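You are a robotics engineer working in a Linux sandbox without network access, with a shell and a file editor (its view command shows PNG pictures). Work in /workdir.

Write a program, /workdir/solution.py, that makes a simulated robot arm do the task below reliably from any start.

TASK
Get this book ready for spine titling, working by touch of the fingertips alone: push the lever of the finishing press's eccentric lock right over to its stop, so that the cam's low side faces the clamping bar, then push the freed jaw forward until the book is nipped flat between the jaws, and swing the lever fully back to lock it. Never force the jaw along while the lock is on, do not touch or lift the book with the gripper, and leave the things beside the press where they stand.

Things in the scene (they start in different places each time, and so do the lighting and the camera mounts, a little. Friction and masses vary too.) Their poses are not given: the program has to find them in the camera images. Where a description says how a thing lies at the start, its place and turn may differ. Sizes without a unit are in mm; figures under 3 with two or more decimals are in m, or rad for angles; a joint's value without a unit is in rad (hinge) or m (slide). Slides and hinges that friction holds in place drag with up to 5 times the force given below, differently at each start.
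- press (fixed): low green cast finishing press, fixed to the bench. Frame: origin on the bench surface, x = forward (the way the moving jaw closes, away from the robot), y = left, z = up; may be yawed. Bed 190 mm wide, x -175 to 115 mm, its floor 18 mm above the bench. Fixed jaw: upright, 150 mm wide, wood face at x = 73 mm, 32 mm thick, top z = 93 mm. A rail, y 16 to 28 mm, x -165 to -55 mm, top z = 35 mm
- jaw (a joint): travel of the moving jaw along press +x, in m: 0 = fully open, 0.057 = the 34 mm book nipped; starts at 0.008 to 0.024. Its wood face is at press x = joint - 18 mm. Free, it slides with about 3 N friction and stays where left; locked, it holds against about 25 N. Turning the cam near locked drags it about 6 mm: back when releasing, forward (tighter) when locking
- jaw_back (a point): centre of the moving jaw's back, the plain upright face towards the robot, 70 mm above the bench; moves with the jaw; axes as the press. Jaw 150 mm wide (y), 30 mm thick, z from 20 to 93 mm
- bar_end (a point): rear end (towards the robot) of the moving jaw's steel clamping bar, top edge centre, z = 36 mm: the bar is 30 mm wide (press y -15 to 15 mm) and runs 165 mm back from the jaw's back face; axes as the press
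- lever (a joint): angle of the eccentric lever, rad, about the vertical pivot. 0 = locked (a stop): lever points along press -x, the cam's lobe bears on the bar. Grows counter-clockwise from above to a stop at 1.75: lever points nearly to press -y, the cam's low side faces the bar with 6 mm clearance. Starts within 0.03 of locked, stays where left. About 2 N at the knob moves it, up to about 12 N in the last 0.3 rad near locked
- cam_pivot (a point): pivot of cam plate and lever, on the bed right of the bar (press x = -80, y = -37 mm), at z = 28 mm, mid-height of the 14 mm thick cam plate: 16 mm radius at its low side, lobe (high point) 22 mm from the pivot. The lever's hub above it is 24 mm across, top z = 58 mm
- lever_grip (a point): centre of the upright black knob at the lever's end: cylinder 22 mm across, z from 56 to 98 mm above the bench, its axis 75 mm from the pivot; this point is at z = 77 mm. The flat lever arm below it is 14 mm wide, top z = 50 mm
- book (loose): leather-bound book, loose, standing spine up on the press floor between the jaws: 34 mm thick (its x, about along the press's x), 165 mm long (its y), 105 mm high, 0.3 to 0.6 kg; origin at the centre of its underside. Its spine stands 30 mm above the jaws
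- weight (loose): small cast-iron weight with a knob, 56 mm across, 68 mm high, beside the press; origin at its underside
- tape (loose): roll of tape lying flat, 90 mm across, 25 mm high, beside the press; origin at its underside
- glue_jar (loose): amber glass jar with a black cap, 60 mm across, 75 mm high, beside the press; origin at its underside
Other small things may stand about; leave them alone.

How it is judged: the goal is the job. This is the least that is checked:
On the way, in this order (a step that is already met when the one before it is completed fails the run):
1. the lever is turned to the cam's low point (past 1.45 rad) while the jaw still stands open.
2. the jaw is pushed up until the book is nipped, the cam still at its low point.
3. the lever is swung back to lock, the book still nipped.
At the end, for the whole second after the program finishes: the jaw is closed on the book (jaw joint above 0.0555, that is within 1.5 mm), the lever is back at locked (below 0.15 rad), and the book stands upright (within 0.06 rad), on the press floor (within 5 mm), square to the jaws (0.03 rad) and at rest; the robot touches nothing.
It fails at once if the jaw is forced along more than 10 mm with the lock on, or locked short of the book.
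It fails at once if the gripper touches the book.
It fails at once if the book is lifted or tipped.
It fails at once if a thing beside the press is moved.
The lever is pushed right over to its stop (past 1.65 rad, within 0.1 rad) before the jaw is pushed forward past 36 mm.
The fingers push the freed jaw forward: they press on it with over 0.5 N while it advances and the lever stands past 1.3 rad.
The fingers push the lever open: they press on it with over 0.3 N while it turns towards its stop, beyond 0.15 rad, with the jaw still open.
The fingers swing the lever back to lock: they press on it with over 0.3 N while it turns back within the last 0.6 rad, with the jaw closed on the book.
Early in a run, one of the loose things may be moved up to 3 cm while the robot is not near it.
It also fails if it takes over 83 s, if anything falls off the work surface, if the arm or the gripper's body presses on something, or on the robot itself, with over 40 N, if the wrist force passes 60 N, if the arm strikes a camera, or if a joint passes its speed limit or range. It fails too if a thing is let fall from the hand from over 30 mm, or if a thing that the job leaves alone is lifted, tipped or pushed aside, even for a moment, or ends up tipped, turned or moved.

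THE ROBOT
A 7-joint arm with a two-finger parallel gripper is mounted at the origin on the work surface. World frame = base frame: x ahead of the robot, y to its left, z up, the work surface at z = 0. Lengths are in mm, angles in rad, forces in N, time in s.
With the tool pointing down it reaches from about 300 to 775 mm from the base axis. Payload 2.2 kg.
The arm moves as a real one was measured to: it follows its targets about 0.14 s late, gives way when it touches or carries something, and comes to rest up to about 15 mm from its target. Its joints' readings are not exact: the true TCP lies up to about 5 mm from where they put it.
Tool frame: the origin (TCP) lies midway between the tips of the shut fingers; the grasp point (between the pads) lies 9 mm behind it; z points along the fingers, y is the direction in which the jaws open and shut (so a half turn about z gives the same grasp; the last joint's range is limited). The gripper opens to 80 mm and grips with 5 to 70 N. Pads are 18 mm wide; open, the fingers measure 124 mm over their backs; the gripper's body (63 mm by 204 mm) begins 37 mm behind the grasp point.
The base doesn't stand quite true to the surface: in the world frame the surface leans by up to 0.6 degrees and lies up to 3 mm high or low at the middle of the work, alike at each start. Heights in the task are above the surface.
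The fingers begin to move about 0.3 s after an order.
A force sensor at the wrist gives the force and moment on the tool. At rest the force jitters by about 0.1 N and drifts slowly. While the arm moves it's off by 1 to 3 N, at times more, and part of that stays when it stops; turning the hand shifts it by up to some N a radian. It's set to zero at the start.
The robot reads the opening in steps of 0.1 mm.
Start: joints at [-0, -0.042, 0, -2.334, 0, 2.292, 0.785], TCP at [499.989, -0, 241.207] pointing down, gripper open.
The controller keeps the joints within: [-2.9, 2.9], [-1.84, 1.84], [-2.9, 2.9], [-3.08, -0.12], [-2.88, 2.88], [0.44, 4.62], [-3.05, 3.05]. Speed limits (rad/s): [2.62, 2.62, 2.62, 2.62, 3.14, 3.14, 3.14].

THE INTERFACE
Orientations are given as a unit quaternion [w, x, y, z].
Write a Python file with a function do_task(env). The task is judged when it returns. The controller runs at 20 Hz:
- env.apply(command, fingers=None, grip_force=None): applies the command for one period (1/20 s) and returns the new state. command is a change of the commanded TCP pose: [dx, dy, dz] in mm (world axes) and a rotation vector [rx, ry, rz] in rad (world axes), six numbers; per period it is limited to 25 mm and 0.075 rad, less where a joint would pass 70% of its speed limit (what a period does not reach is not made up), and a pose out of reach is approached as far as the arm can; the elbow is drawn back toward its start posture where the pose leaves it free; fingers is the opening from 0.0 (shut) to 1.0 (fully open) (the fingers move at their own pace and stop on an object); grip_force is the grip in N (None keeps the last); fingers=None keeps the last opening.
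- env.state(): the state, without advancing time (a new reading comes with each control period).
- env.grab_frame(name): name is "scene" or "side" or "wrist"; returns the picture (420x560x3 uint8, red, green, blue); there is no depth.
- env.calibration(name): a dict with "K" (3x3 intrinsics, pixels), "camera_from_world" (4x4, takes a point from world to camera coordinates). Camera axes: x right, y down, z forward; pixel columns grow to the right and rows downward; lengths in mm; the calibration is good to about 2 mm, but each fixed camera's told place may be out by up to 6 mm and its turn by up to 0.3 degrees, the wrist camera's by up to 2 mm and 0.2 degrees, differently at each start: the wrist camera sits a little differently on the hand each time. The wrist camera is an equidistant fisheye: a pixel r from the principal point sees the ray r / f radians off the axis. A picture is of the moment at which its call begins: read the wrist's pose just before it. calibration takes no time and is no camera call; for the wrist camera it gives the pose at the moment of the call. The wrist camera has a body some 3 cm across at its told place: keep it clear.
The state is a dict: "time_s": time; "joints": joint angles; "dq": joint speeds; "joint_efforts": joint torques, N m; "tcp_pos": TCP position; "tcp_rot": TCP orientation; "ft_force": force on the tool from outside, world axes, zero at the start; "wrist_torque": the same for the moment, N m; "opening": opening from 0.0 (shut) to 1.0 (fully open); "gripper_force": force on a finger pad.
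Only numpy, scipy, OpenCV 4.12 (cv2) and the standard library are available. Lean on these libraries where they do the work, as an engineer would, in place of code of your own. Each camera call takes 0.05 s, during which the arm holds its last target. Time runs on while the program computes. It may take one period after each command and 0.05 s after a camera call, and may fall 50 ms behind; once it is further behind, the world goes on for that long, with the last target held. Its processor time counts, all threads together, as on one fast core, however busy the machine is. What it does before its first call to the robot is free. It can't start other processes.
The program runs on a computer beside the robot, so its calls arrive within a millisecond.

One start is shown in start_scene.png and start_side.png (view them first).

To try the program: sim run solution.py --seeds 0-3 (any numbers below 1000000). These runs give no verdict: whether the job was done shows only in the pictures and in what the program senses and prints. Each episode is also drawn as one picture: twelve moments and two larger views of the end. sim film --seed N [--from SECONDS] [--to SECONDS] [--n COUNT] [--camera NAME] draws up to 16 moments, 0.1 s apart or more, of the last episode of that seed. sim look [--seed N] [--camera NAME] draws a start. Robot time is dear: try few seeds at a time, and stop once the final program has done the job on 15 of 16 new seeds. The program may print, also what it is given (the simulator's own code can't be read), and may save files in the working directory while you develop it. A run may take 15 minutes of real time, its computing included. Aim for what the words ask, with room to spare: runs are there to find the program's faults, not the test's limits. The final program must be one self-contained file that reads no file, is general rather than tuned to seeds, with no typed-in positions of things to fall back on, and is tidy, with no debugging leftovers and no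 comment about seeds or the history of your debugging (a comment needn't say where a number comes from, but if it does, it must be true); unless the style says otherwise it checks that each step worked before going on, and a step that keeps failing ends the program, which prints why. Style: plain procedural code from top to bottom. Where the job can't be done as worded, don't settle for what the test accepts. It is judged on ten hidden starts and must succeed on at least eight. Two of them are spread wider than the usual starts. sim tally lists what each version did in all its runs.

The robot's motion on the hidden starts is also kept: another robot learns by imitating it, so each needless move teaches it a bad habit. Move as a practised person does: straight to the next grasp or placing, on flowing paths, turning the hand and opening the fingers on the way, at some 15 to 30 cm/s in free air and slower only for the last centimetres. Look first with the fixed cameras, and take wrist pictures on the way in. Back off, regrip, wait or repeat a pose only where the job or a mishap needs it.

```bash
cd /workdir; ls -la; sim --help; nproc; python3 -c "import cv2, scipy, numpy; print(cv2.__version__, scipy.__version__, numpy.__version__)"
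```

View /workdir/start_scene.png

View /workdir/start_side.png

```text
total 616
drwxr-xr-x  3 agent agent   4096 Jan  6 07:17 .
drwxr-xr-x 23 root  root    4096 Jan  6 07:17 ..
drwxr-xr-x  2 agent agent   4096 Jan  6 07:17 pics
-rw-r--r--  1 agent agent 310087 Jan  1  1970 start_scene.png
-rw-r--r--  1 agent agent 303867 Jan  1  1970 start_side.png
usage: sim [-h] {run,look,film,tally} ...

positional arguments:
  {run,look,film,tally}

options:
  -h, --help            show this help message and exit
4
4.12.0 1.16.1 2.3.5
```

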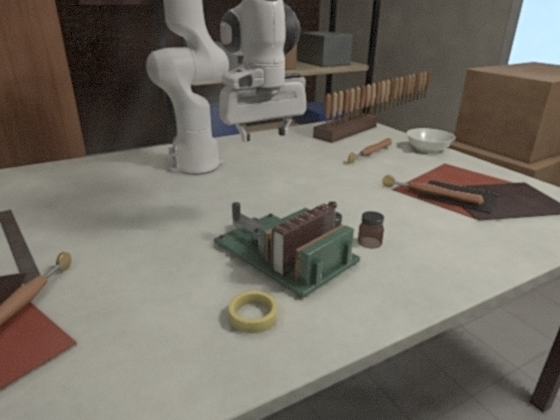

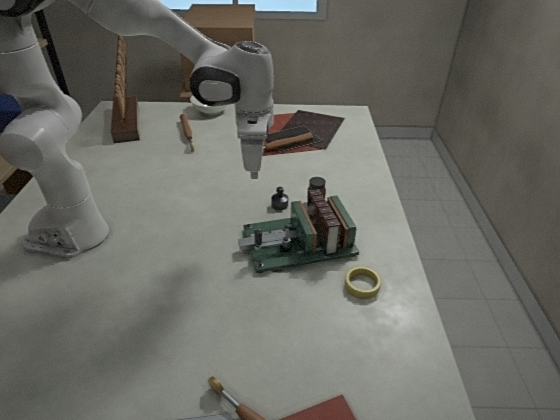

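```bash
cd /workdir; for c in run look film tally; do sim $c --help; done; ls pics; sim look --seed 1 --camera wrist; sim look --seed 1; ls pics
```

```text
usage: sim run [-h] [--seeds SEEDS] [--film] program

positional arguments:
  program

options:
  -h, --help     show this help message and exit
  --seeds SEEDS
  --film
usage: sim look [-h] [--seed SEED] [--camera CAMERA]

options:
  -h, --help       show this help message and exit
  --seed SEED
  --camera CAMERA
usage: sim film [-h] [--seed SEED] [--from START] [--to STOP] [--n N]
                [--camera CAMERA]

options:
  -h, --help       show this help message and exit
  --seed SEED
  --from START
  --to STOP
  --n N
  --camera CAMERA
usage: sim tally [-h] [program]

positional arguments:
  program

options:
  -h, --help  show this help message and exit
picture: /workdir/pics/look_1.png
picture: /workdir/pics/look_2.png
look_1.png
look_2.png
```

View /workdir/pics/look_1.png

View /workdir/pics/look_2.png

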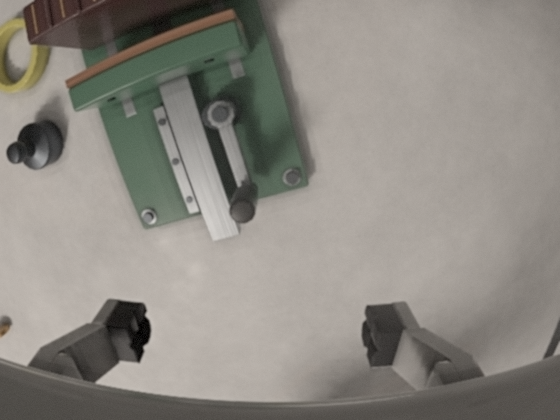

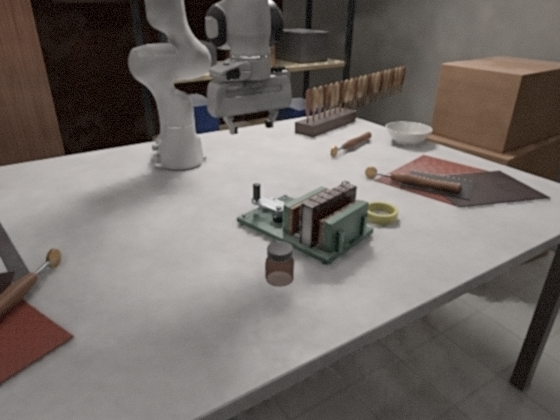

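```bash
cd /workdir; mkdir -p data; cat > probe.py <<'E'
import numpy as np, pickle, os
def do_task(env):
    d={'state':env.state()}
    for n in ('scene','side','wrist'):
        d[n+'_cal']=env.calibration(n); d[n]=env.grab_frame(n)
    k=len([f for f in os.listdir('data') if f.startswith('s')])
    name='data/s%d.pkl'%int(np.abs(d['wrist_cal']['camera_from_world']).sum()*1e4+d['wrist'].sum()%1000)
    pickle.dump(d,open(name,'wb'))
    np.set_printoptions(precision=3,suppress=True)
    print(name)
    if k==0:
        print(d['state'])
        for n in ('scene','side','wrist'):
            c=d[n+'_cal']; print(n,c, np.linalg.inv(c['camera_from_world']))
E
time sim run probe.py --seeds 0-7; ls data pics
```

```text
seed 0: ran (1.45 s)
  peaks (forces smoothed over 0.04 s; joint_speed as a share of its limit): {'wrist_N': 0.03, 'joint_speed': 0.0}
  printed:
    data/s9484336.pkl
seed 1: ran (1.45 s)
  peaks (forces smoothed over 0.04 s; joint_speed as a share of its limit): {'wrist_N': 0.03, 'joint_speed': 0.0}
  printed:
    data/s9484319.pkl
    {'time_s': 0.0, 'joints': array([-0.   , -0.04 ,  0.   , -2.334,  0.   ,  2.292,  0.785]), 'dq': array([-0.002, -0.   ,  0.002,  0.002,  0.001,  0.002,  0.001]), 'joint_efforts': array([  0.13 , -27.257,   0.115,  20.856,   0.48 ,   2.331,  -0.064]), 'tcp_pos': array([500.004,   0.   , 240.619]), 'tcp_rot': array([ 0.   ,  1.   , -0.   , -0.001]), 'ft_force': array([0., 0., 0.]), 'wrist_torque': array([ 0.004, -0.01 ,  0.003]), 'gripper_force': 0.0, 'opening': 0.9996273291925466}
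    scene {'K': array([[421.638,   0.   , 275.12 ],
           [  0.   , 421.638, 206.843],
           [  0.   ,   0.   ,   1.   ]]), 'camera_from_world': array([[   0.534,    0.845,    0.007, -327.057],
           [   0.386,   -0.236,   -0.892, -159.38 ],
           [  -0.752,    0.48 ,   -0.452, 1465.101],
           [   0.   ,    0.   ,    0.   ,    1.   ]])} [[   0.534    0.386   -0.752 1338.281]
     [   0.845   -0.236    0.48  -463.719]
     [   0.007   -0.892   -0.452  522.358]
     [   0.       0.       0.       1.   ]]
    side {'K': array([[414.181,   0.   , 282.787],
           [  0.   , 414.181, 211.509],
           [  0.   ,   0.   ,   1.   ]]), 'camera_from_world': array([[   1.   ,   -0.014,   -0.017, -580.949],
           [  -0.023,   -0.625,   -0.781,   78.261],
           [   0.   ,    0.781,   -0.625, 1177.06 ],
           [   0.   ,    0.   ,    0.   ,    1.   ]])} [[   1.      -0.023    0.     581.978]
     [  -0.014   -0.625    0.781 -878.666]
     [  -0.017   -0.781   -0.625  786.349]
     [   0.       0.       0.       1.   ]]
    wrist {'K': array([[329.62 ,   0.   , 275.355],
           [  0.   , 329.62 , 207.347],
           [  0.   ,   0.   ,   1.   ]]), 'camera_from_world': array([[ -0.   ,  -1.   ,   0.   ,  -6.263],
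           [ -0.934,   0.   ,   0.358, 420.207],
           [ -0.358,   0.   ,  -0.934, 517.317],
           [  0.   ,   0.   ,   0.   ,   1.   ]])} [[ -0.     -0.934  -0.358 577.703]
     [ -1.      0.      0.     -6.419]
     [  0.      0.358  -0.934 332.338]
     [  0.      0.      0.      1.   ]]
seed 2: ran (1.45 s)
  peaks (forces smoothed over 0.04 s; joint_speed as a share of its limit): {'wrist_N': 0.03, 'joint_speed': 0.0}
  printed:
    data/s9484223.pkl
seed 3: ran (1.45 s)
  peaks (forces smoothed over 0.04 s; joint_speed as a share of its limit): {'wrist_N': 0.03, 'joint_speed': 0.0}
  printed:
    data/s9484628.pkl
seed 4: ran (1.45 s)
  peaks (forces smoothed over 0.04 s; joint_speed as a share of its limit): {'wrist_N': 0.03, 'joint_speed': 0.0}
  printed:
    data/s9484519.pkl
seed 5: ran (1.45 s)
  peaks (forces smoothed over 0.04 s; joint_speed as a share of its limit): {'wrist_N': 0.03, 'joint_speed': 0.0}
  printed:
    data/s9484408.pkl
seed 6: ran (1.45 s)
  peaks (forces smoothed over 0.04 s; joint_speed as a share of its limit): {'wrist_N': 0.03, 'joint_speed': 0.0}
  printed:
    data/s9484152.pkl
seed 7: ran (1.45 s)
  peaks (forces smoothed over 0.04 s; joint_speed as a share of its limit): {'wrist_N': 0.03, 'joint_speed': 0.0}
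  printed:
    data/s9484508.pkl
8 run
data:
s9484152.pkl
s9484223.pkl
s9484319.pkl
s9484336.pkl
s9484408.pkl
s9484508.pkl
s9484519.pkl
s9484628.pkl

pics:
look_1.png
look_2.png

real	0m8.471s
user	0m0.021s
sys	0m0.008s
```

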